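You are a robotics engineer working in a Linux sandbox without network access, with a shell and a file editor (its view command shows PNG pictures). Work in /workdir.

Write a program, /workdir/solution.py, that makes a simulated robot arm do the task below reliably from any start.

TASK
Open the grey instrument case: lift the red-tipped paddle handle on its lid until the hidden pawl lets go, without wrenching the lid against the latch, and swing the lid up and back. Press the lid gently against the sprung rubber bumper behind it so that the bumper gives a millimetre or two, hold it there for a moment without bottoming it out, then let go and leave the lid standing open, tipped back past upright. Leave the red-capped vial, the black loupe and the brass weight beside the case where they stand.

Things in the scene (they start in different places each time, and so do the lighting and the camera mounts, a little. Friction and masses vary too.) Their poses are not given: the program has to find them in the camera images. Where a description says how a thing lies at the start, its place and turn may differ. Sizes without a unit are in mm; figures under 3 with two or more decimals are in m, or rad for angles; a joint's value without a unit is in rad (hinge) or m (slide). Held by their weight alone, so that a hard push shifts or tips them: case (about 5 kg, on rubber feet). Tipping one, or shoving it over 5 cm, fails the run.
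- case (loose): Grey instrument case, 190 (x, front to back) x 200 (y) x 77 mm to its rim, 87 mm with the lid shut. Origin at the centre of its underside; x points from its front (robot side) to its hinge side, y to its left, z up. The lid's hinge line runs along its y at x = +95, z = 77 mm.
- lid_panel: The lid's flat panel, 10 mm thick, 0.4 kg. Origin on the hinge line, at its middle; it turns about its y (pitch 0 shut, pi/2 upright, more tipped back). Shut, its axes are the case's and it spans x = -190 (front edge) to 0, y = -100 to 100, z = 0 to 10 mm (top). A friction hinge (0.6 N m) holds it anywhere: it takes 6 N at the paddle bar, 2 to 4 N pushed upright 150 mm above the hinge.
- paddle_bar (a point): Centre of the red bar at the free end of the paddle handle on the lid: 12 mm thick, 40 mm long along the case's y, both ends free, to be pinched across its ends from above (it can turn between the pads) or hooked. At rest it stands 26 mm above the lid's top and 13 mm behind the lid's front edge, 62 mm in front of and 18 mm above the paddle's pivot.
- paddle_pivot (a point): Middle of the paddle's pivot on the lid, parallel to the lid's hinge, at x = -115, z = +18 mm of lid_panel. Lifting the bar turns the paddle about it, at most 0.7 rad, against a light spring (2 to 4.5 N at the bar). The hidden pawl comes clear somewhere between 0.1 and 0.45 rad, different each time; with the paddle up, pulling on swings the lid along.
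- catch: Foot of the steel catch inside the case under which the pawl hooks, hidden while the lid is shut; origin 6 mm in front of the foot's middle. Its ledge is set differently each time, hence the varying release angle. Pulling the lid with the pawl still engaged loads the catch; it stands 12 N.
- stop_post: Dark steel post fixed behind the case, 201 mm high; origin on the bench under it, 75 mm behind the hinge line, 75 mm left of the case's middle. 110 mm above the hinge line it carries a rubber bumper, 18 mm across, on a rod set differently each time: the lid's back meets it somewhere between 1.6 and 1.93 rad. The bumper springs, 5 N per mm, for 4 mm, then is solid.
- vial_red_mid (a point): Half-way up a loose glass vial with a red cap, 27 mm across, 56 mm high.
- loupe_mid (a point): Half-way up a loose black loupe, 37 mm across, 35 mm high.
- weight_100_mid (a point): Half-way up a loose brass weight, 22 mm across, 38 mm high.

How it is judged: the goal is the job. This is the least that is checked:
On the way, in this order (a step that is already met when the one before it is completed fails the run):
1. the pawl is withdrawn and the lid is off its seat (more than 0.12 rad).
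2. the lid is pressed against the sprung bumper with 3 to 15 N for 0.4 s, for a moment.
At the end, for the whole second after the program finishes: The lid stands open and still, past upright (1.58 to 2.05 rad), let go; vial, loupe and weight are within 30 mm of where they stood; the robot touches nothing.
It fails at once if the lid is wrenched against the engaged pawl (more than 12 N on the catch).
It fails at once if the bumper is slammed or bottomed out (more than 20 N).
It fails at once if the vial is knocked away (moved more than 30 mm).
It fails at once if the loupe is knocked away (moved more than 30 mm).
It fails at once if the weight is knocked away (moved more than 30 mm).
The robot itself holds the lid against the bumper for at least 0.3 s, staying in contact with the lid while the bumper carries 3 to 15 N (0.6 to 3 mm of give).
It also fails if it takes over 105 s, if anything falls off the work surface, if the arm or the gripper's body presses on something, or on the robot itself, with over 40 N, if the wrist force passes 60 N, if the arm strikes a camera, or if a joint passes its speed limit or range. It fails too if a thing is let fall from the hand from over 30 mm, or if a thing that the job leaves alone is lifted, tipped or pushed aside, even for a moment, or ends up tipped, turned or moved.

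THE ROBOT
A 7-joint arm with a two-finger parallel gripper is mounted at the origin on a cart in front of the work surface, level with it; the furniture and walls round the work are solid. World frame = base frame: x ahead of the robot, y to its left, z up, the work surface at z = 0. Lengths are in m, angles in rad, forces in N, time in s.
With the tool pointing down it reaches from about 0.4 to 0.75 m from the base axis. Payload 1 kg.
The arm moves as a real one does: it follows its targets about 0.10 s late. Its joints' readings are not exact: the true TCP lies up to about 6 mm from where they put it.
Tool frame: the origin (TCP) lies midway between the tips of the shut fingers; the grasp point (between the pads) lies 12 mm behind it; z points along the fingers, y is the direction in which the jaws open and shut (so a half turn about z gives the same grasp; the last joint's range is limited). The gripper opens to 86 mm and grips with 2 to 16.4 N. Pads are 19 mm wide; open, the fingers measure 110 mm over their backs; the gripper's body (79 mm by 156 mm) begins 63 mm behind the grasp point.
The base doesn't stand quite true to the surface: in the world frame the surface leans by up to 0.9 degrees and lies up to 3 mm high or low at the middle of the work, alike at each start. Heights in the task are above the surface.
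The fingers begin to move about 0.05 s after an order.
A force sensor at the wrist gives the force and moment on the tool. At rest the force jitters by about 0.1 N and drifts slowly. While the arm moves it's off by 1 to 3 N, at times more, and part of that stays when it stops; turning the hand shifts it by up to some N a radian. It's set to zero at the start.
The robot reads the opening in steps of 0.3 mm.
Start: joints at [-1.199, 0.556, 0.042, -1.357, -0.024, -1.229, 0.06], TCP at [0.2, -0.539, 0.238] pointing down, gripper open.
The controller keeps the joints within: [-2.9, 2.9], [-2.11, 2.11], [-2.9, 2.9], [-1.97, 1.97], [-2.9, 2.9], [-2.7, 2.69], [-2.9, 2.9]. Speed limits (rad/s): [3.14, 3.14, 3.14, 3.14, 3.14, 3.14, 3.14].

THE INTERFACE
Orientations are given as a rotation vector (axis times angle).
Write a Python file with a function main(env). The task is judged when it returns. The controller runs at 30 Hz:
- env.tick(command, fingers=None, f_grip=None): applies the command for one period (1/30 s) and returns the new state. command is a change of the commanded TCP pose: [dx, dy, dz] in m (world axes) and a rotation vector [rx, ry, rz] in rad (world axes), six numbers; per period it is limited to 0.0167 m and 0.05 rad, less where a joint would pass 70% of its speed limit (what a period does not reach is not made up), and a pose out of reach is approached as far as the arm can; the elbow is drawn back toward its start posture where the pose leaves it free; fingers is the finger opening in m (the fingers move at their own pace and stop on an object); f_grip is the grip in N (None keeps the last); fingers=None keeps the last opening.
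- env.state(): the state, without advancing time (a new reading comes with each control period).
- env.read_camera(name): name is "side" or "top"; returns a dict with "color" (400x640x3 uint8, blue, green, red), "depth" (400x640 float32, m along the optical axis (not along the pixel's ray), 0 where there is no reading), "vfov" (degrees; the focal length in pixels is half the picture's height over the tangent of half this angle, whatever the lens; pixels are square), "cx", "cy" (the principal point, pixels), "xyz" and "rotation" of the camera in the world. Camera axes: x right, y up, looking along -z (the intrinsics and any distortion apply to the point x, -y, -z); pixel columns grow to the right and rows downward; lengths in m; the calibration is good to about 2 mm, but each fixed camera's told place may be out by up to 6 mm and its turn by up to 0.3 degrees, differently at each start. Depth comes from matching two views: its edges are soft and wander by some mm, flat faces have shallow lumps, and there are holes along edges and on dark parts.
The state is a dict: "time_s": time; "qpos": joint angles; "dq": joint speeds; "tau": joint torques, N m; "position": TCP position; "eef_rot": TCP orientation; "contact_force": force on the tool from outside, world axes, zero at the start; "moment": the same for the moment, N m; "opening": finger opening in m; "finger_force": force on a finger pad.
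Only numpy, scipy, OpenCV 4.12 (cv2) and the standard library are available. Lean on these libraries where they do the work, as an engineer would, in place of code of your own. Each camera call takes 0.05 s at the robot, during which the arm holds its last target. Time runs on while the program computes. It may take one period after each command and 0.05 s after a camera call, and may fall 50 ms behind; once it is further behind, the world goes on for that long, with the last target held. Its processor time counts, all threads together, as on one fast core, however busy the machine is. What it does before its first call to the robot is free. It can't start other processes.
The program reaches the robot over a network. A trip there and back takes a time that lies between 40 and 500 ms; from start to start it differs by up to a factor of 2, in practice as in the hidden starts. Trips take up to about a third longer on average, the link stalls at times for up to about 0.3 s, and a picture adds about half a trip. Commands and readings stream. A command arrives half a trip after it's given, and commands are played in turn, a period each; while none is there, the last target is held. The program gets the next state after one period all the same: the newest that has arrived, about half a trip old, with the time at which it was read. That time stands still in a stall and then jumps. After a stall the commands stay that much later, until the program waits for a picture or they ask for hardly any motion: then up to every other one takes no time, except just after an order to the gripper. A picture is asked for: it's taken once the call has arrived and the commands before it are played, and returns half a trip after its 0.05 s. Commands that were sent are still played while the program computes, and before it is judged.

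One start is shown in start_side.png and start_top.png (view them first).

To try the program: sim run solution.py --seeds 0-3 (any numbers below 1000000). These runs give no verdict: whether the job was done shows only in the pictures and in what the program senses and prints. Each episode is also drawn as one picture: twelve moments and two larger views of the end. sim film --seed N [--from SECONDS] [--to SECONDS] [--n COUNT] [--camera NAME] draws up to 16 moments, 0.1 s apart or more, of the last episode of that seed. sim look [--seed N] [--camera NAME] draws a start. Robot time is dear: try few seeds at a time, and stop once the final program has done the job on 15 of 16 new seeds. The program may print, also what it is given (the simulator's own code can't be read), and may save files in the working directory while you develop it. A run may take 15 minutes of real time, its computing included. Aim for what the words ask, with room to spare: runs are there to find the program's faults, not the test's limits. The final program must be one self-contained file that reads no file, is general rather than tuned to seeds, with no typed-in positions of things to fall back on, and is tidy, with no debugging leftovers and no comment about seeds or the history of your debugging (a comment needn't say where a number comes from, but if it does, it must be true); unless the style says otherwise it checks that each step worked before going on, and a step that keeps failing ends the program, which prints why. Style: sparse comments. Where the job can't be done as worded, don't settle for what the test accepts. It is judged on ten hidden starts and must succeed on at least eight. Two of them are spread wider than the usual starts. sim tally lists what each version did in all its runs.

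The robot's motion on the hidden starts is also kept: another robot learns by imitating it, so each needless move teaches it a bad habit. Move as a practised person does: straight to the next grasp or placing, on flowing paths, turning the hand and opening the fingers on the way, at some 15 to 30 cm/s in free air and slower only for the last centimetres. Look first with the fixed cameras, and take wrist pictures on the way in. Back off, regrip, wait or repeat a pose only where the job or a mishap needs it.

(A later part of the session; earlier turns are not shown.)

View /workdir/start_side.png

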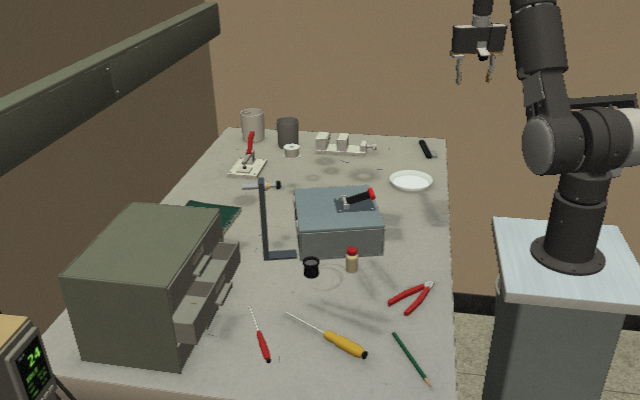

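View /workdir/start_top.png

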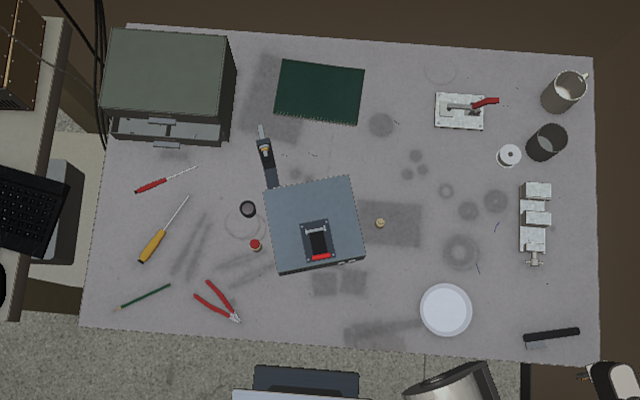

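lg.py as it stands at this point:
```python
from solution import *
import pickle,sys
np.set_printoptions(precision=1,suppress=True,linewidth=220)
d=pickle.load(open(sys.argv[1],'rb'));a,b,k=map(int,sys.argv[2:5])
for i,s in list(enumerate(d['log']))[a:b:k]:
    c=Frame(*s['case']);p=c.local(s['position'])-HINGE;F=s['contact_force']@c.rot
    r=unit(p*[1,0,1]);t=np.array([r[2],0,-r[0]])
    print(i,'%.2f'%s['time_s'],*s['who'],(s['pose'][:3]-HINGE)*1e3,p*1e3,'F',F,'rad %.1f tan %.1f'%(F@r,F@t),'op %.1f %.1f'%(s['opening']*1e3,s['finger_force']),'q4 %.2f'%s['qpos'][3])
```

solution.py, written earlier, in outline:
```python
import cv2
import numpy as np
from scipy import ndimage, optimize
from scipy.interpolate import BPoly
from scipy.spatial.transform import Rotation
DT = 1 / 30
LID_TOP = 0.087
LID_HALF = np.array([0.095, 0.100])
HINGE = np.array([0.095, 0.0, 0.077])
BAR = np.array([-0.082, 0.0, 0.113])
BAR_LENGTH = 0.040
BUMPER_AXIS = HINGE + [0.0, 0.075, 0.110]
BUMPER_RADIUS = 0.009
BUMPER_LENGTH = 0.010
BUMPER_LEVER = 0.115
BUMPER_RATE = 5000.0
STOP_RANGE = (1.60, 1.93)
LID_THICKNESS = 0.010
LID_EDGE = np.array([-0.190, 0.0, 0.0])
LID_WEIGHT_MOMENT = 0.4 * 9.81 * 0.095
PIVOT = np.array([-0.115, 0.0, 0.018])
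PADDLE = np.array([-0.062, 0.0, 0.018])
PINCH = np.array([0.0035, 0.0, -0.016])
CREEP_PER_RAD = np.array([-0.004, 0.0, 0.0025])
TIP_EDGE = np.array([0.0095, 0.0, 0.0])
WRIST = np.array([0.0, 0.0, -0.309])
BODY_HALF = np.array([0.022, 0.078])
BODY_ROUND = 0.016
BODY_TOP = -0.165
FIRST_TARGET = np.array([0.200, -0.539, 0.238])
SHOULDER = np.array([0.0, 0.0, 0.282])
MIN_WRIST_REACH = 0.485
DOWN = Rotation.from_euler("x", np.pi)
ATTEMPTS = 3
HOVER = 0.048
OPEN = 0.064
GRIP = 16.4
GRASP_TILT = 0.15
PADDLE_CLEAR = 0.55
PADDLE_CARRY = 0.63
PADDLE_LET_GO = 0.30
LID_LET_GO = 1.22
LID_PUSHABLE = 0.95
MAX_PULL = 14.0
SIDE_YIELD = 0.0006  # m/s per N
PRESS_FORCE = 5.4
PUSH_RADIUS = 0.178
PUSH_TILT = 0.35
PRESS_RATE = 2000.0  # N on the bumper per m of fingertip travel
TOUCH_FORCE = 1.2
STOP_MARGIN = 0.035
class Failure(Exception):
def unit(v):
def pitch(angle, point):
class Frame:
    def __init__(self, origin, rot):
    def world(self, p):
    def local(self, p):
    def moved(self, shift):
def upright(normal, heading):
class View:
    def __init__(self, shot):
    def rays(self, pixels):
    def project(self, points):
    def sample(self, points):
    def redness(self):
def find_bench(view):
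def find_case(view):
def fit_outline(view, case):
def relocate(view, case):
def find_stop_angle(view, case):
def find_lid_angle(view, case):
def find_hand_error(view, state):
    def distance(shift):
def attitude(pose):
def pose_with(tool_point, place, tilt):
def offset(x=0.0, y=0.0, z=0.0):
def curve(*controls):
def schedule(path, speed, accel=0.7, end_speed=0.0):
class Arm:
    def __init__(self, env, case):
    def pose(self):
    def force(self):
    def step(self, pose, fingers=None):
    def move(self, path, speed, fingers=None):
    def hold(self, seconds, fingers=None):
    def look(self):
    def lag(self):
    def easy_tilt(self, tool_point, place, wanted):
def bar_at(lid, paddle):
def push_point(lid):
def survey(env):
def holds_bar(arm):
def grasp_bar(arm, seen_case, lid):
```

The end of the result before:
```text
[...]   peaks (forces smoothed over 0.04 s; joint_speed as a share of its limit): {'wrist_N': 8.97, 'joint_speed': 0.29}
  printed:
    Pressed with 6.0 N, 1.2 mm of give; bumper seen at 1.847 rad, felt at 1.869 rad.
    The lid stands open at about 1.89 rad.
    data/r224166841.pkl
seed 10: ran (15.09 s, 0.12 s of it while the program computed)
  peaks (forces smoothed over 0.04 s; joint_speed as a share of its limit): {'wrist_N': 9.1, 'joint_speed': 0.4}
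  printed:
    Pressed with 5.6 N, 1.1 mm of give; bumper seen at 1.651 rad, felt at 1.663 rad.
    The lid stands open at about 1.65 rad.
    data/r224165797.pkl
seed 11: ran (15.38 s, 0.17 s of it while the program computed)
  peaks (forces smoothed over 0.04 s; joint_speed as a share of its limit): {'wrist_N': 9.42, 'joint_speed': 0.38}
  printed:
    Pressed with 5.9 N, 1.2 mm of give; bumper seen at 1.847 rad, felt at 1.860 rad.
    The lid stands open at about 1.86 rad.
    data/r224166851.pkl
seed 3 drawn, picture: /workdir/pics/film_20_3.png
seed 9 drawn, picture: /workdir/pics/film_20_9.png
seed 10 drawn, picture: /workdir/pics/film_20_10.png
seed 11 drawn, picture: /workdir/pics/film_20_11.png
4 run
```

```bash
cd /workdir; cat > t10.py <<'E'
from solution import *
import pickle,sys
r=[]
for f in sys.argv[1:]:
    d=pickle.load(open(f,'rb'))
    c=relocate(View(d['shots'][1][1]),find_case(View(d['shots'][0][1])));C=Frame(*d['log'][-1]['case'])
    print(c.origin,np.degrees(np.arctan2(c.rot[1,0],c.rot[0,0])),'q4',min(s['qpos'][3] for s in d['log']),'minop',min(s['opening'] for s in d['log']),'lid',find_lid_angle(View(d['shots'][3][1]),c))
    n,sh,s,k=d['shots'][3]
    v=View(sh);tcp=c.world(C.local(s['position']));R=Rotation.from_rotvec(s['eef_rot']).as_matrix()
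    u,w=v.project(tcp).astype(int);K=7;im=cv2.resize(sh['color'][w-35:w+25,u-30:u+30],None,fx=K,fy=K,interpolation=2)
    o=s['opening']/2
    for y in(o,-o):
        P=tcp+np.array([[-.0095,y,-.024],[-.0095,y,0],[.0095,y,0],[.0095,y,-.024]])@R.T
        cv2.polylines(im,[((v.project(P)-[u-30,w-35]+.5)*K).astype('i4')],True,(0,255,0))
    u,w=v.project(c.world([.03,0,.1])).astype(int)
    df=cv2.absdiff(d['shots'][4][1]['color'],d['shots'][1][1]['color'])[w-70:w+70,u-70:u+70]
    r.append(np.vstack([im,cv2.resize(cv2.convertScaleAbs(df,alpha=3),None,fx=3,fy=3)]))
cv2.imwrite('pics/b.png',np.hstack(r))
E
F=$(grep -o 'data/r.*pkl' out.txt); python3 t10.py $F; python3 lg.py data/r224166851.pkl 80 700 3;  python3 lg.py data/r224166188.pkl 100 700 4
```

View /workdir/pics/b.png

```text
[ 0.50643077 -0.02319184  0.00519585] -12.097499763924697 q4 -1.9026440410030294 minop 0.03978 lid 1.23
[ 0.5225128  -0.0464328  -0.00684236] 36.90879894045699 q4 -1.9254753558437099 minop 0.03978 lid 1.2
[ 0.51139837 -0.06659632 -0.00156248] -15.525861268329537 q4 -1.9008884185088046 minop 0.03978 lid 1.2
[ 0.52483078 -0.09582637  0.00252458] -12.532417106623393 q4 -1.9259042142549196 minop 0.03944 lid 1.1
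80 3.48 grasp_bar [-170.9   -1.6   72.3] [-172.3   -2.4   73.7] F [0.4 0.2 0.1] rad -0.3 tan 0.2 op 63.9 0.0 q4 -1.87
83 3.58 grasp_bar [-172.8   -1.3   66.8] [-171.6   -2.4   73.9] F [ 0.3 -0.2  0.2] rad -0.1 tan 0.3 op 63.9 0.0 q4 -1.87
86 3.68 grasp_bar [-175.9   -0.8   57.1] [-171.1   -2.1   73. ] F [-0.1  0.3  0.6] rad 0.3 tan 0.5 op 63.9 0.0 q4 -1.87
89 3.78 grasp_bar [-178.7   -0.4   45.6] [-168.8   -1.4   69.8] F [1.2 0.3 0.6] rad -0.8 tan 1.0 op 63.9 0.0 q4 -1.87
92 3.88 grasp_bar [-180.5   -0.1   34.1] [-172.4   -0.7   60.7] F [ 0.5  1.1 -0.1] rad -0.5 tan 0.1 op 63.9 0.0 q4 -1.89
95 3.98 grasp_bar [-181.3   -0.    25.2] [-176.6   -0.4   48.7] F [0.3 0.6 0.5] rad -0.2 tan 0.6 op 63.9 0.0 q4 -1.90
98 4.08 grasp_bar [-181.4   -0.    21. ] [-178.6    0.1   37.2] F [ 0.8 -0.8 -0.1] rad -0.8 tan 0.0 op 63.9 0.0 q4 -1.92
101 4.18 grasp_bar [-181.5   -0.    20.2] [-180.3    0.2   27.4] F [-0.5  0.2 -1.1] rad 0.3 tan -1.2 op 63.9 0.0 q4 -1.92
104 4.28 grasp_bar [-181.5   -0.    20.2] [-181.2    0.1   22.1] F [ 0.   0.1 -0.9] rad -0.1 tan -0.9 op 62.6 0.0 q4 -1.93
107 4.38 grasp_bar [-181.5   -0.    20.2] [-181.3   -2.6   21.1] F [ 1.6 -6.5 -1.1] rad -1.7 tan -0.9 op 48.6 3.6 q4 -1.93
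110 4.48 swing_lid [-181.4   -0.1   20.3] [-181.2   -6.8   21. ] F [ 2.  -7.9 -1. ] rad -2.1 tan -0.8 op 39.8 16.4 q4 -1.93
113 4.58 swing_lid [-180.9   -0.6   21.7] [-181.2   -6.9   21. ] F [ 2.6 -7.3 -0.3] rad -2.6 tan 0.0 op 39.8 16.4 q4 -1.92
116 4.68 swing_lid [-179.    -1.    26.1] [-181.2   -6.9   21. ] F [ 3.6 -7.1 -0.4] rad -3.7 tan 0.0 op 39.8 16.4 q4 -1.92
119 4.78 swing_lid [-176.    -1.5   32.2] [-181.2   -6.9   21.2] F [ 3.7 -7.1 -3.6] rad -4.1 tan -3.1 op 39.8 16.4 q4 -1.92
122 4.88 swing_lid [-172.2   -1.9   38.1] [-180.6   -7.    23.1] F [ 4.  -6.8 -5.1] rad -4.7 tan -4.5 op 39.8 16.4 q4 -1.91
125 4.98 swing_lid [-168.    -2.3   43.7] [-179.8   -7.    26.2] F [ 3.2 -6.8 -5.9] rad -4.0 tan -5.4 op 39.8 16.4 q4 -1.90
128 5.08 swing_lid [-163.2   -2.7   48.8] [-178.    -7.1   30.9] F [ 1.3 -6.2 -5.6] rad -2.3 tan -5.3 op 39.8 16.4 q4 -1.89
131 5.18 swing_lid [-158.8   -3.    54.5] [-175.2   -7.1   36.3] F [ 0.2 -4.7 -5.7] rad -1.4 tan -5.5 op 39.8 16.4 q4 -1.87
134 5.28 swing_lid [-154.6   -3.3   61.5] [-172.2   -7.2   41.1] F [-0.5 -5.2 -5.6] rad -0.8 tan -5.5 op 39.8 16.4 q4 -1.85
137 5.38 swing_lid [-149.4   -3.6   69.7] [-168.3   -7.2   46.1] F [-0.9 -4.8 -6.4] rad -0.8 tan -6.4 op 39.8 16.4 q4 -1.83
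140 5.48 swing_lid [-142.9   -3.9   79.2] [-163.6   -7.2   52.5] F [ 0.2 -4.9 -7.9] rad -2.6 tan -7.5 op 39.8 16.4 q4 -1.81
143 5.58 swing_lid [-134.5   -4.2   90.1] [-159.7   -7.2   60.1] F [-1.3 -5.6 -7.1] rad -1.3 tan -7.2 op 39.8 16.4 q4 -1.79
146 5.68 swing_lid [-123.9   -4.5  102.1] [-154.3   -7.2   69. ] F [-2.  -5.7 -8. ] rad -1.4 tan -8.1 op 39.8 16.4 q4 -1.76
149 5.78 swing_lid [-111.6   -4.8  113.7] [-147.2   -7.4   79.3] F [-3.2 -4.6 -7.4] rad -0.7 tan -8.0 op 39.8 16.4 q4 -1.73
152 5.88 swing_lid [-98.2  -5.1 124.2] [-137.5   -7.5   91.7] F [-2.7 -3.4 -6.9] rad -1.6 tan -7.3 op 39.8 16.4 q4 -1.68
155 5.98 swing_lid [-83.9  -5.3 133.4] [-124.8   -7.5  106. ] F [-4.2 -3.4 -5.9] rad -0.6 tan -7.2 op 39.8 16.4 q4 -1.63
158 6.08 swing_lid [-68.9  -5.5 141.2] [-112.4   -7.6  117. ] F [-5.9 -2.5 -4.5] rad 0.9 tan -7.4 op 39.8 16.4 q4 -1.57
161 6.18 swing_lid [-53.1  -5.6 147.5] [-98.6  -7.7 126.3] F [-6.  -2.8 -3.9] rad 0.6 tan -7.2 op 39.8 16.4 q4 -1.51
164 6.28 swing_lid [-36.8  -5.8 152.3] [-83.6  -7.8 134.3] F [-5.8 -2.7 -3.3] rad 0.2 tan -6.7 op 39.8 16.4 q4 -1.45
167 6.38 swing_lid [-20.3  -6.  155.5] [-67.8  -7.9 141. ] F [-6.7 -3.1 -2.4] rad 0.7 tan -7.1 op 39.8 16.4 q4 -1.39
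170 6.48 swing_lid [ -5.3  -6.2 157.1] [-51.3  -8.  146.3] F [-7.5 -2.  -1.4] rad 1.1 tan -7.6 op 39.8 16.4 q4 -1.32
173 6.58 swing_lid [  5.8  -6.3 157.4] [-35.5  -8.1 149.9] F [-6.1 -2.3  0.2] rad 1.6 tan -5.9 op 39.8 16.4 q4 -1.26
176 6.68 swing_lid [ 11.9  -6.4 157.4] [-17.8  -8.3 152.5] F [-5.8 -2.   2.5] rad 3.2 tan -5.4 op 39.8 16.4 q4 -1.19
179 6.78 swing_lid [ 14.5  -6.5 157.3] [ -5.2  -8.4 153.2] F [-4.7 -1.9  3.4] rad 3.5 tan -4.6 op 39.4 16.4 q4 -1.14
182 6.88 swing_lid [ 14.5  -6.5 157.3] [  2.5  -8.4 153.3] F [-4.7 -2.   4.3] rad 4.2 tan -4.7 op 39.4 16.4 q4 -1.10
185 6.97 swing_lid [ 14.5  -6.5 157.3] [  5.8  -8.4 153.2] F [-4.3 -2.2  3.6] rad 3.4 tan -4.5 op 39.4 16.4 q4 -1.09
188 7.08 swing_lid [ 14.5  -6.5 157.3] [  6.4  -8.4 153.2] F [-5.1 -2.1  3. ] rad 2.7 tan -5.2 op 39.4 16.4 q4 -1.09
191 7.42 press_lid [ 14.   -6.5 157.8] [  6.4  -8.4 153.2] F [-5.1 -2.1  2.6] rad 2.4 tan -5.2 op 39.4 16.4 q4 -1.09
194 7.52 press_lid [  9.5  -6.5 160.2] [  6.4  -8.4 153.2] F [-5.2 -2.2  2.4] rad 2.2 tan -5.3 op 39.4 16.4 q4 -1.09
197 7.62 press_lid [  2.3  -6.5 163.3] [  6.4  -8.4 153.3] F [-5.2 -2.3  2.2] rad 1.9 tan -5.3 op 39.4 16.4 q4 -1.09
200 7.72 press_lid [ -4.6  -6.5 167.4] [  6.   -8.5 153.4] F [-2.3 -2.2  4.3] rad 4.2 tan -2.5 op 39.4 16.4 q4 -1.09
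203 7.82 press_lid [-10.9  -6.3 177.5] [  1.2  -8.4 156.4] F [-3.  -2.8  0.9] rad 0.9 tan -3.0 op 39.4 16.4 q4 -1.11
206 7.92 press_lid [-21.3  -5.8 191.1] [ -3.   -6.5 162. ] F [ 0.7 -0.1 -1.2] rad -1.2 tan 0.7 op 44.5 0.0 q4 -1.14
209 8.03 press_lid [-36.4  -4.9 201.4] [ -8.9  -3.8 173.8] F [ 0.6  0.1 -0.2] rad -0.2 tan 0.5 op 59.5 0.0 q4 -1.15
212 8.12 press_lid [-53.6  -3.9 205.5] [-17.8  -5.1 187.1] F [ 1.2 -0.1 -0.3] rad -0.4 tan 1.2 op 63.6 0.0 q4 -1.20
215 8.22 press_lid [-71.   -2.8 203.1] [-31.4  -4.1 199.5] F [0.9 0.1 1.3] rad 1.1 tan 1.1 op 63.9 0.0 q4 -1.27
218 8.32 press_lid [-86.4  -1.7 194.5] [-48.1  -2.5 206.4] F [ 1.  -0.4  0.3] rad 0.0 tan 1.1 op 63.9 0.0 q4 -1.38
221 8.43 press_lid [-97.3  -0.8 180.1] [-65.7  -1.5 206.5] F [-0.8  0.2  1.1] rad 1.3 tan -0.4 op 63.9 0.0 q4 -1.49
224 8.53 press_lid [-99.7  -0.2 163.6] [-81.9  -0.3 199.9] F [ 0.1 -0.6 -0.5] rad -0.4 tan -0.1 op 63.9 0.0 q4 -1.61
227 8.62 press_lid [-92.9  -0.  156.1] [-94.2   0.6 187.3] F [-1.1 -0.4  1.2] rad 1.6 tan -0.4 op 63.9 0.0 q4 -1.71
230 8.72 press_lid [-84.3   0.  158.5] [-99.8   1.5 171.1] F [-1.1  0.5 -1. ] rad -0.3 tan -1.5 op 63.9 0.0 q4 -1.78
233 8.82 press_lid [-76.1   0.  162.1] [-95.9   1.6 164.3] F [-0.9 -0.6  0.2] rad 0.7 tan -0.7 op 63.9 0.0 q4 -1.80
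236 8.92 press_lid [-67.7   0.  165.2] [-91.    1.7 161. ] F [-3.2 -0.7  1.3] rad 2.7 tan -2.1 op 63.9 1.2 q4 -1.79
239 9.03 press_lid [-59.1   0.  167.9] [-83.    1.6 162.3] F [-6.  -0.9  3.3] rad 5.6 tan -3.9 op 63.9 2.4 q4 -1.77
242 9.12 press_lid [-50.4   0.  170.2] [-73.4   1.4 166. ] F [-5.9  0.4  3.2] rad 5.3 tan -4.1 op 63.9 2.2 q4 -1.74
245 9.22 press_lid [-41.7   0.  172. ] [-65.6   1.  168.4] F [-4.3  1.4  2.6] rad 4.0 tan -3.0 op 63.9 2.0 q4 -1.72
248 9.32 press_lid [-32.8   0.  173.4] [-56.2   0.9 170.9] F [-4.2  2.2  0.5] rad 1.8 tan -3.8 op 63.9 2.0 q4 -1.69
251 9.43 press_lid [-23.9   0.  174.3] [-46.6   0.8 173. ] F [-4.9  1.5  2.2] rad 3.4 tan -4.2 op 63.9 2.0 q4 -1.67
254 9.53 press_lid [-14.9   0.  174.8] [-36.    0.6 174.6] F [-4.1  1.   1.9] rad 2.7 tan -3.6 op 63.9 1.9 q4 -1.64
257 9.62 press_lid [ -5.9   0.  174.8] [-25.9   0.4 175.6] F [-4.1  1.3  2.9] rad 3.4 tan -3.7 op 63.9 1.8 q4 -1.61
260 9.72 press_lid [  3.    0.  174.4] [-16.3   0.3 176. ] F [-3.4  1.6  3.1] rad 3.4 tan -3.1 op 63.9 1.7 q4 -1.59
263 9.82 press_lid [ 12.    0.  173.5] [ -7.    0.1 175.9] F [-2.9  1.1  3.2] rad 3.3 tan -2.8 op 63.9 1.6 q4 -1.57
266 9.93 press_lid [ 20.7   0.  172.3] [  2.   -0.  175.3] F [-3.2  0.8  3.9] rad 3.9 tan -3.3 op 63.9 1.6 q4 -1.54
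269 10.02 press_lid [ 27.5   0.  171. ] [ 10.2  -0.1 174.5] F [-2.5  1.3  3.6] rad 3.4 tan -2.7 op 63.9 1.5 q4 -1.52
272 10.12 press_lid [ 31.    0.  170.2] [ 19.6  -0.2 173. ] F [-2.1  1.9  3.7] rad 3.4 tan -2.5 op 63.9 1.4 q4 -1.50
275 10.22 press_lid [ 32.7   0.  169.8] [ 26.7  -0.4 171.4] F [-1.4  1.2  2.9] rad 2.6 tan -1.8 op 63.9 1.3 q4 -1.48
278 10.32 press_lid [ 34.1  -0.  169.5] [ 30.4  -0.5 170.4] F [-1.6  1.2  2.9] rad 2.6 tan -2.1 op 63.9 1.3 q4 -1.47
281 10.43 press_lid [ 34.8  -0.  169.3] [ 32.1  -0.5 170. ] F [-1.8  1.2  2.7] rad 2.3 tan -2.3 op 63.9 1.3 q4 -1.47
284 10.53 press_lid [ 35.6  -0.  169.1] [ 33.4  -0.5 169.7] F [-1.5  1.4  2.3] rad 1.9 tan -1.9 op 63.9 1.3 q4 -1.47
287 10.62 press_lid [ 36.3  -0.  168.9] [ 34.2  -0.5 169.5] F [-1.9  0.8  2.4] rad 1.9 tan -2.4 op 63.9 1.3 q4 -1.46
290 10.72 press_lid [ 37.   -0.  168.7] [ 34.9  -0.5 169.4] F [-2.   0.9  2.1] rad 1.7 tan -2.4 op 63.9 1.3 q4 -1.46
293 10.82 press_lid [ 37.7  -0.  168.5] [ 35.7  -0.5 169.2] F [-2.1  0.8  2.2] rad 1.7 tan -2.5 op 63.9 1.3 q4 -1.46
296 10.93 press_lid [ 38.5  -0.  168.3] [ 36.5  -0.5 169. ] F [-2.   0.7  1.9] rad 1.4 tan -2.4 op 63.9 1.3 q4 -1.46
299 11.02 press_lid [ 39.2  -0.  168.1] [ 37.1  -0.5 168.8] F [-2.1  0.6  1.7] rad 1.2 tan -2.4 op 63.9 1.2 q4 -1.45
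302 11.12 press_lid [ 39.9  -0.  167.9] [ 38.   -0.5 168.6] F [-2.1  0.6  1.7] rad 1.2 tan -2.4 op 63.9 1.2 q4 -1.45
305 11.22 press_lid [ 40.6  -0.  167.7] [ 38.7  -0.5 168.4] F [-2.2  0.6  1.8] rad 1.2 tan -2.5 op 63.9 1.2 q4 -1.45
308 11.32 press_lid [ 41.4  -0.  167.5] [ 39.4  -0.5 168.2] F [-1.9  0.8  1.5] rad 1.0 tan -2.2 op 63.9 1.2 q4 -1.45
311 11.43 press_lid [ 42.1  -0.  167.3] [ 40.2  -0.5 168. ] F [-2.3  0.6  1.4] rad 0.8 tan -2.6 op 63.9 1.2 q4 -1.44
314 11.52 press_lid [ 42.8  -0.  167.1] [ 40.8  -0.5 167.8] F [-2.   0.8  1.3] rad 0.8 tan -2.3 op 63.9 1.2 q4 -1.44
317 11.62 press_lid [ 43.5  -0.  166.8] [ 41.4  -0.5 167.6] F [-2.6  0.9  1.6] rad 1.0 tan -2.9 op 63.9 1.5 q4 -1.44
320 11.72 press_lid [ 44.2  -0.  166.6] [ 41.9  -0.5 167.4] F [-3.   0.6  2.3] rad 1.5 tan -3.5 op 63.9 1.9 q4 -1.44
323 11.82 press_lid [ 44.5  -0.  166.5] [ 42.5  -0.5 167.2] F [-3.9  0.7  2.8] rad 1.8 tan -4.5 op 63.9 2.4 q4 -1.44
326 11.93 press_lid [ 44.6  -0.  166.5] [ 43.2  -0.5 167. ] F [-4.9  1.   3. ] rad 1.7 tan -5.5 op 63.9 2.8 q4 -1.43
329 12.03 press_lid [ 44.6  -0.  166.5] [ 43.5  -0.5 166.9] F [-5.2  1.   3.6] rad 2.2 tan -6.0 op 63.9 3.0 q4 -1.43
332 12.12 press_lid [ 44.6   0.  166.5] [ 43.6  -0.5 166.8] F [-5.2  0.9  3.6] rad 2.2 tan -6.0 op 63.9 3.1 q4 -1.43
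335 12.22 press_lid [ 44.6   0.  166.5] [ 43.7  -0.5 166.8] F [-5.4  0.8  3.6] rad 2.2 tan -6.1 op 63.9 3.1 q4 -1.43
338 12.32 press_lid [ 44.6   0.  166.5] [ 43.7  -0.5 166.8] F [-5.4  1.1  3.6] rad 2.1 tan -6.1 op 63.9 3.1 q4 -1.43
341 12.43 press_lid [ 44.6   0.  166.5] [ 43.7  -0.5 166.8] F [-5.3  0.9  3.6] rad 2.1 tan -6.1 op 63.9 3.1 q4 -1.43
344 12.52 press_lid [ 44.6   0.  166.5] [ 43.7  -0.5 166.8] F [-5.4  0.9  3.5] rad 2.0 tan -6.1 op 63.9 3.1 q4 -1.43
347 12.62 press_lid [ 44.6   0.  166.5] [ 43.8  -0.4 166.8] F [-5.4  0.7  3.6] rad 2.2 tan -6.1 op 63.9 3.1 q4 -1.43
350 12.72 press_lid [ 44.6   0.  166.5] [ 43.8  -0.4 166.8] F [-5.4  0.7  3.5] rad 2.0 tan -6.1 op 63.9 3.1 q4 -1.43
353 13.06 move [ 43.5   0.  166.5] [ 43.8  -0.4 166.8] F [-5.4  0.8  3.6] rad 2.1 tan -6.1 op 63.9 3.2 q4 -1.43
356 13.17 move [ 37.7   0.  167.5] [ 43.8  -0.4 166.8] F [-5.4  0.6  3.6] rad 2.1 tan -6.1 op 63.9 3.1 q4 -1.43
359 13.27 move [ 26.7   0.  172. ] [ 43.8  -0.4 166.8] F [-5.4  0.4  3.7] rad 2.2 tan -6.2 op 63.9 3.1 q4 -1.43
362 13.37 move [ 15.1   0.  180.9] [ 43.2  -0.4 166.7] F [-0.3 -0.1  2.4] rad 2.3 tan -0.9 op 63.9 1.0 q4 -1.44
365 13.47 move [  6.1   0.  191.5] [ 30.7   0.  167.1] F [-1.   0.4 -1.5] rad -1.7 tan -0.7 op 63.9 0.0 q4 -1.47
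368 13.56 move [  1.2   0.  198.9] [ 20.5  -0.3 177.3] F [-0.  -0.8  0.9] rad 0.9 tan -0.1 op 63.9 0.0 q4 -1.49
371 13.67 move [ -0.3   0.  201.3] [  9.6  -0.4 191.4] F [-0.2 -0.7  0.4] rad 0.4 tan -0.3 op 63.9 0.0 q4 -1.51
100 4.44 grasp_bar [-183.     0.1   27.2] [-178.9    2.9   63.4] F [-0.1  0.1  0.7] rad 0.4 tan 0.6 op 63.9 0.0 q4 -1.87
104 4.58 grasp_bar [-183.     0.    21.3] [-181.5    1.1   46.6] F [-0.4  0.3  0.2] rad 0.4 tan 0.1 op 63.9 0.0 q4 -1.89
108 4.71 grasp_bar [-183.    -0.    20.8] [-182.2    0.3   31.5] F [ 0.4  0.4 -0.4] rad -0.4 tan -0.4 op 63.9 0.0 q4 -1.90
112 4.85 grasp_bar [-183.    -0.    20.8] [-183.1   -0.1   22.7] F [-0.4  0.5 -0.9] rad 0.3 tan -1.0 op 63.9 0.0 q4 -1.90
116 4.97 grasp_bar [-183.    -0.    20.8] [-183.2   -0.1   21.3] F [-0.2  0.1 -0.2] rad 0.2 tan -0.2 op 48.6 0.0 q4 -1.90
120 5.11 swing_lid [-182.9    0.    21. ] [-183.6    1.1   21.2] F [0.5 2.2 0.3] rad -0.5 tan 0.3 op 39.8 16.4 q4 -1.90
124 5.24 swing_lid [-181.4    0.2   24.9] [-183.6    1.1   21.1] F [1.4 3.1 1.8] rad -1.2 tan 2.0 op 39.8 16.4 q4 -1.90
128 5.38 swing_lid [-177.4    0.5   32.7] [-183.6    1.    21.1] F [0.3 3.5 2. ] rad -0.1 tan 2.0 op 39.8 16.4 q4 -1.90
132 5.51 swing_lid [-172.3    0.8   40.5] [-183.4    1.    22. ] F [ 0.9  3.7 -3.9] rad -1.4 tan -3.8 op 39.8 16.4 q4 -1.89
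136 5.64 swing_lid [-166.2    1.1   47.5] [-182.1    1.    26.3] F [ 0.3  4.1 -4.8] rad -0.9 tan -4.7 op 39.8 16.4 q4 -1.88
140 5.78 swing_lid [-160.2    1.5   54.9] [-178.1    0.9   34.8] F [-1.1  4.3 -4.5] rad 0.3 tan -4.7 op 39.8 16.4 q4 -1.85
144 5.92 swing_lid [-154.3    1.9   64.5] [-171.7    0.8   44. ] F [-3.8  4.5 -4.8] rad 2.5 tan -5.6 op 39.8 16.4 q4 -1.83
148 6.04 swing_lid [-146.5    2.2   76.3] [-165.3    0.8   50.8] F [-2.7  2.9 -5.8] rad 0.9 tan -6.3 op 39.8 16.4 q4 -1.80
152 6.17 swing_lid [-135.7    2.4   90.6] [-158.5    0.8   60.1] F [-2.3  1.6 -7.1] rad -0.4 tan -7.5 op 39.8 16.4 q4 -1.77
156 6.32 swing_lid [-120.9    2.6  106.5] [-151.3    0.9   72.4] F [-3.3  0.6 -7.3] rad -0.1 tan -8.0 op 39.8 16.4 q4 -1.74
160 6.45 swing_lid [-103.7    2.6  121.2] [-142.4    0.8   85.8] F [-3.  -0.  -7.1] rad -1.1 tan -7.6 op 39.8 16.4 q4 -1.69
164 6.58 swing_lid [-84.8   2.6 133.6] [-129.2    0.5  102.8] F [-3.7  1.8 -6.7] rad -1.3 tan -7.5 op 39.8 16.4 q4 -1.63
168 6.72 swing_lid [-64.5   2.8 143.6] [-112.4    0.3  121.1] F [-4.   1.4 -6. ] rad -1.6 tan -7.0 op 39.8 16.4 q4 -1.56
172 6.85 swing_lid [-43.1   2.9 150.9] [-95.    0.1 134.2] F [-4.7  1.  -6.1] rad -2.3 tan -7.4 op 39.8 16.4 q4 -1.48
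176 6.97 swing_lid [-21.    3.  155.4] [-76.8  -0.1 144.6] F [-4.8  1.2 -4.6] rad -1.9 tan -6.4 op 39.8 16.4 q4 -1.41
180 7.11 swing_lid [ -2.    3.  157.1] [-56.   -0.3 153.3] F [-4.5  1.1 -3.7] rad -1.9 tan -5.5 op 39.8 16.4 q4 -1.32
184 7.24 swing_lid [  9.3   3.1 157.1] [-34.   -0.6 159.3] F [-4.8  0.4 -2.8] rad -1.7 tan -5.3 op 39.8 16.4 q4 -1.23
188 7.32 swing_lid [ 13.3   3.1 157. ] [-21.7  -0.7 161.4] F [-5.6 -0.3 -1.3] rad -0.6 tan -5.7 op 39.8 16.4 q4 -1.18
192 7.51 swing_lid [ 13.3   3.1 157. ] [  2.1  -1.  162.9] F [-3.9  0.2  0.4] rad 0.3 tan -3.9 op 39.8 16.4 q4 -1.07
196 7.65 swing_lid [ 13.3   3.1 157. ] [  9.1  -0.9 162.5] F [-5.  -1.8  2.3] rad 2.0 tan -5.2 op 39.8 16.4 q4 -1.05
200 8.20 press_lid [ 12.9   3.1 157.5] [ 14.1  -0.7 160.3] F [-3.  -3.1  5.7] rad 5.5 tan -3.5 op 39.8 16.4 q4 -1.03
204 8.33 press_lid [  6.    3.1 161. ] [ 14.1  -0.7 160.3] F [-2.9 -3.2  5.7] rad 5.4 tan -3.4 op 39.8 16.4 q4 -1.03
208 8.47 press_lid [ -3.6   3.1 165.3] [ 14.1  -0.7 160.3] F [-3.2 -3.3  5. ] rad 4.7 tan -3.7 op 39.8 16.4 q4 -1.03
212 8.60 press_lid [-12.    3.  177.2] [ 13.7  -0.8 160.4] F [-0.3 -2.8  7.8] rad 7.8 tan -0.9 op 39.8 16.4 q4 -1.04
216 8.73 press_lid [-26.6   2.6 195. ] [  7.   -0.8 163.4] F [ 0.9 -2.4  3.1] rad 3.2 tan 0.8 op 39.8 16.4 q4 -1.07
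220 8.86 press_lid [-47.7   2.  204.9] [ -5.4   4.1 167.1] F [ 0.   0.6 -1.9] rad -1.9 tan -0.1 op 53.7 0.0 q4 -1.10
224 9.00 press_lid [-70.2   1.3 203.8] [-16.9   3.2 186. ] F [ 1.7 -0.8 -0.1] rad -0.3 tan 1.7 op 63.6 0.0 q4 -1.16
228 9.14 press_lid [-89.3   0.7 191.5] [-36.7   3.7 202.3] F [1.1 0.  0.2] rad -0.0 tan 1.2 op 63.9 0.0 q4 -1.29
232 9.28 press_lid [-98.6   0.2 170.4] [-59.1   3.3 206.9] F [-0.8 -0.7  0.3] rad 0.5 tan -0.7 op 63.9 0.0 q4 -1.44
236 9.40 press_lid [-92.6   0.  157. ] [-79.3   4.  200.4] F [-0.9 -0.3  1. ] rad 1.3 tan -0.4 op 63.9 0.0 q4 -1.59
240 9.53 press_lid [-81.5  -0.  160.2] [-94.1   3.7 182.9] F [-1.2 -0.4  1. ] rad 1.4 tan -0.6 op 63.9 0.0 q4 -1.73
244 9.67 press_lid [-70.5  -0.  164.6] [-96.4   3.1 165. ] F [-1.  -0.3 -1.3] rad -0.6 tan -1.6 op 63.9 0.0 q4 -1.80
248 9.80 press_lid [-59.2  -0.  168.2] [-87.7   1.9 162.4] F [-1.1 -0.1 -0.5] rad 0.1 tan -1.2 op 63.9 0.0 q4 -1.80
252 9.93 press_lid [-47.7  -0.  171. ] [-75.8   3.1 165.1] F [-0.4 -0.4  0.4] rad 0.6 tan -0.2 op 63.9 0.0 q4 -1.77
256 10.07 press_lid [-36.   -0.  173.1] [-65.8   2.3 167.4] F [-5.5  1.9  2.1] rad 3.9 tan -4.4 op 63.9 2.1 q4 -1.74
260 10.20 press_lid [-24.2  -0.  174.4] [-54.6   1.9 169.7] F [-4.4  1.5  2. ] rad 3.2 tan -3.6 op 63.9 1.9 q4 -1.72
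264 10.33 press_lid [-12.4  -0.  174.9] [-42.6   1.6 172.1] F [-4.5  1.5  1.2] rad 2.2 tan -4.1 op 63.9 1.9 q4 -1.69
268 10.47 press_lid [ -0.6  -0.  174.6] [-29.8   1.2 173.8] F [-4.3  3.   0.2] rad 0.9 tan -4.2 op 63.9 1.8 q4 -1.67
272 10.60 press_lid [  8.5  -0.  173.9] [-17.6   0.5 174.6] F [-3.6  3.3 -0.1] rad 0.3 tan -3.6 op 63.9 1.7 q4 -1.64
276 10.72 press_lid [ 12.3  -0.  173.5] [ -6.5  -0.8 174.5] F [-2.7  3.7 -1.3] rad -1.2 tan -2.8 op 63.9 1.7 q4 -1.62
280 10.87 press_lid [ 14.2   0.  173.2] [  5.   -2.3 174. ] F [-3.2  2.9 -0.9] rad -1.0 tan -3.2 op 63.9 1.5 q4 -1.60
284 11.00 press_lid [ 14.9   0.  173.1] [ 10.5  -2.2 173.4] F [-2.6  2.2 -1. ] rad -1.1 tan -2.5 op 63.9 1.5 q4 -1.59
288 11.12 press_lid [ 15.6   0.  173. ] [ 12.4  -2.2 173.2] F [-3.2  1.8 -1.6] rad -1.8 tan -3.1 op 63.9 1.5 q4 -1.58
292 11.27 press_lid [ 16.3   0.  172.9] [ 13.9  -2.1 173.1] F [-3.4  0.9 -2. ] rad -2.3 tan -3.2 op 63.9 1.4 q4 -1.58
296 11.40 press_lid [ 17.    0.  172.8] [ 14.9  -2.1 173. ] F [-3.3  0.8 -2.6] rad -2.8 tan -3.1 op 63.9 1.4 q4 -1.58
300 11.54 press_lid [ 17.7   0.  172.7] [ 15.8  -1.9 173. ] F [-3.5 -0.3 -2.4] rad -2.7 tan -3.3 op 63.9 1.4 q4 -1.58
304 11.67 press_lid [ 18.4   0.  172.6] [ 16.6  -1.7 173. ] F [-3.3 -0.9 -2.6] rad -2.9 tan -3.1 op 63.9 1.4 q4 -1.57
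308 11.80 press_lid [ 19.1   0.  172.5] [ 17.7  -1.5 173.1] F [-3.6 -1.4 -2.5] rad -2.9 tan -3.3 op 63.9 1.4 q4 -1.57
312 11.93 press_lid [ 19.8   0.  172.4] [ 18.5  -1.4 173.1] F [-3.1 -1.4 -2.4] rad -2.7 tan -2.8 op 63.9 1.4 q4 -1.57
316 12.07 press_lid [ 20.5   0.  172.3] [ 19.3  -1.1 173.3] F [-3.3 -1.8 -2.1] rad -2.4 tan -3.0 op 63.9 1.4 q4 -1.57
320 12.20 press_lid [ 21.2   0.  172.2] [ 19.8  -1.  173.2] F [-3.5 -2.2 -1.7] rad -2.1 tan -3.3 op 63.9 1.4 q4 -1.56
324 12.33 press_lid [ 21.9   0.  172.1] [ 20.2  -1.  173.1] F [-3.7 -2.4 -1.2] rad -1.6 tan -3.5 op 63.9 1.7 q4 -1.56
328 12.47 press_lid [ 22.5   0.  172. ] [ 20.7  -0.9 173. ] F [-4.4 -2.7 -0.6] rad -1.1 tan -4.3 op 63.9 2.0 q4 -1.56
332 12.60 press_lid [ 22.8   0.  171.9] [ 21.2  -0.9 172.9] F [-4.9 -2.6  0.1] rad -0.5 tan -4.9 op 63.9 2.4 q4 -1.56
336 12.74 press_lid [ 22.9   0.  171.9] [ 21.7  -0.9 172.7] F [-5.6 -2.5  0.6] rad -0.1 tan -5.6 op 63.9 2.7 q4 -1.55
340 12.88 press_lid [ 23.1   0.  171.8] [ 21.9  -0.9 172.7] F [-5.9 -2.5  0.8] rad 0.0 tan -5.9 op 63.9 2.9 q4 -1.55
344 13.00 press_lid [ 23.1   0.  171.8] [ 22.1  -0.9 172.7] F [-6.  -2.5  0.9] rad 0.1 tan -6.1 op 63.9 3.0 q4 -1.55
348 13.12 press_lid [ 23.1  -0.  171.8] [ 22.2  -0.9 172.6] F [-6.3 -2.6  1.1] rad 0.3 tan -6.4 op 63.9 3.0 q4 -1.55
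352 13.27 press_lid [ 23.1  -0.  171.8] [ 22.2  -0.9 172.6] F [-6.2 -2.5  1. ] rad 0.2 tan -6.3 op 63.9 3.1 q4 -1.55
356 13.40 press_lid [ 23.1  -0.  171.8] [ 22.2  -0.9 172.6] F [-6.2 -2.5  1.2] rad 0.4 tan -6.3 op 63.9 3.1 q4 -1.55
360 13.53 press_lid [ 23.1  -0.  171.8] [ 22.2  -0.9 172.6] F [-6.2 -2.5  1.1] rad 0.3 tan -6.3 op 63.9 3.1 q4 -1.55
364 13.67 press_lid [ 23.1  -0.  171.8] [ 22.2  -0.9 172.6] F [-6.3 -2.4  1.1] rad 0.3 tan -6.4 op 63.9 3.1 q4 -1.55
368 13.81 press_lid [ 23.1  -0.  171.8] [ 22.2  -0.9 172.6] F [-6.4 -2.6  1.1] rad 0.3 tan -6.4 op 63.9 3.1 q4 -1.55
372 14.31 move [ 20.8  -0.  172. ] [ 22.2  -0.9 172.6] F [-6.3 -2.5  1.1] rad 0.2 tan -6.3 op 63.9 3.1 q4 -1.55
376 14.45 move [  9.2  -0.  175.3] [ 22.2  -0.9 172.6] F [-6.4 -2.4  1. ] rad 0.2 tan -6.4 op 63.9 3.1 q4 -1.55
380 14.57 move [ -6.4  -0.  186.3] [ 22.2  -0.9 172.7] F [-5.7 -2.7  0.5] rad -0.2 tan -5.7 op 63.9 2.8 q4 -1.55
384 14.71 move [-17.5  -0.  199.8] [ 20.2   1.1 173.4] F [ 1.2 -0.3 -0.7] rad -0.5 tan 1.2 op 63.9 0.0 q4 -1.56
388 14.85 move [-21.5  -0.  206.3] [  2.2   3.9 183. ] F [-0.5 -1.   0. ] rad -0.0 tan -0.5 op 63.9 0.0 q4 -1.60
```

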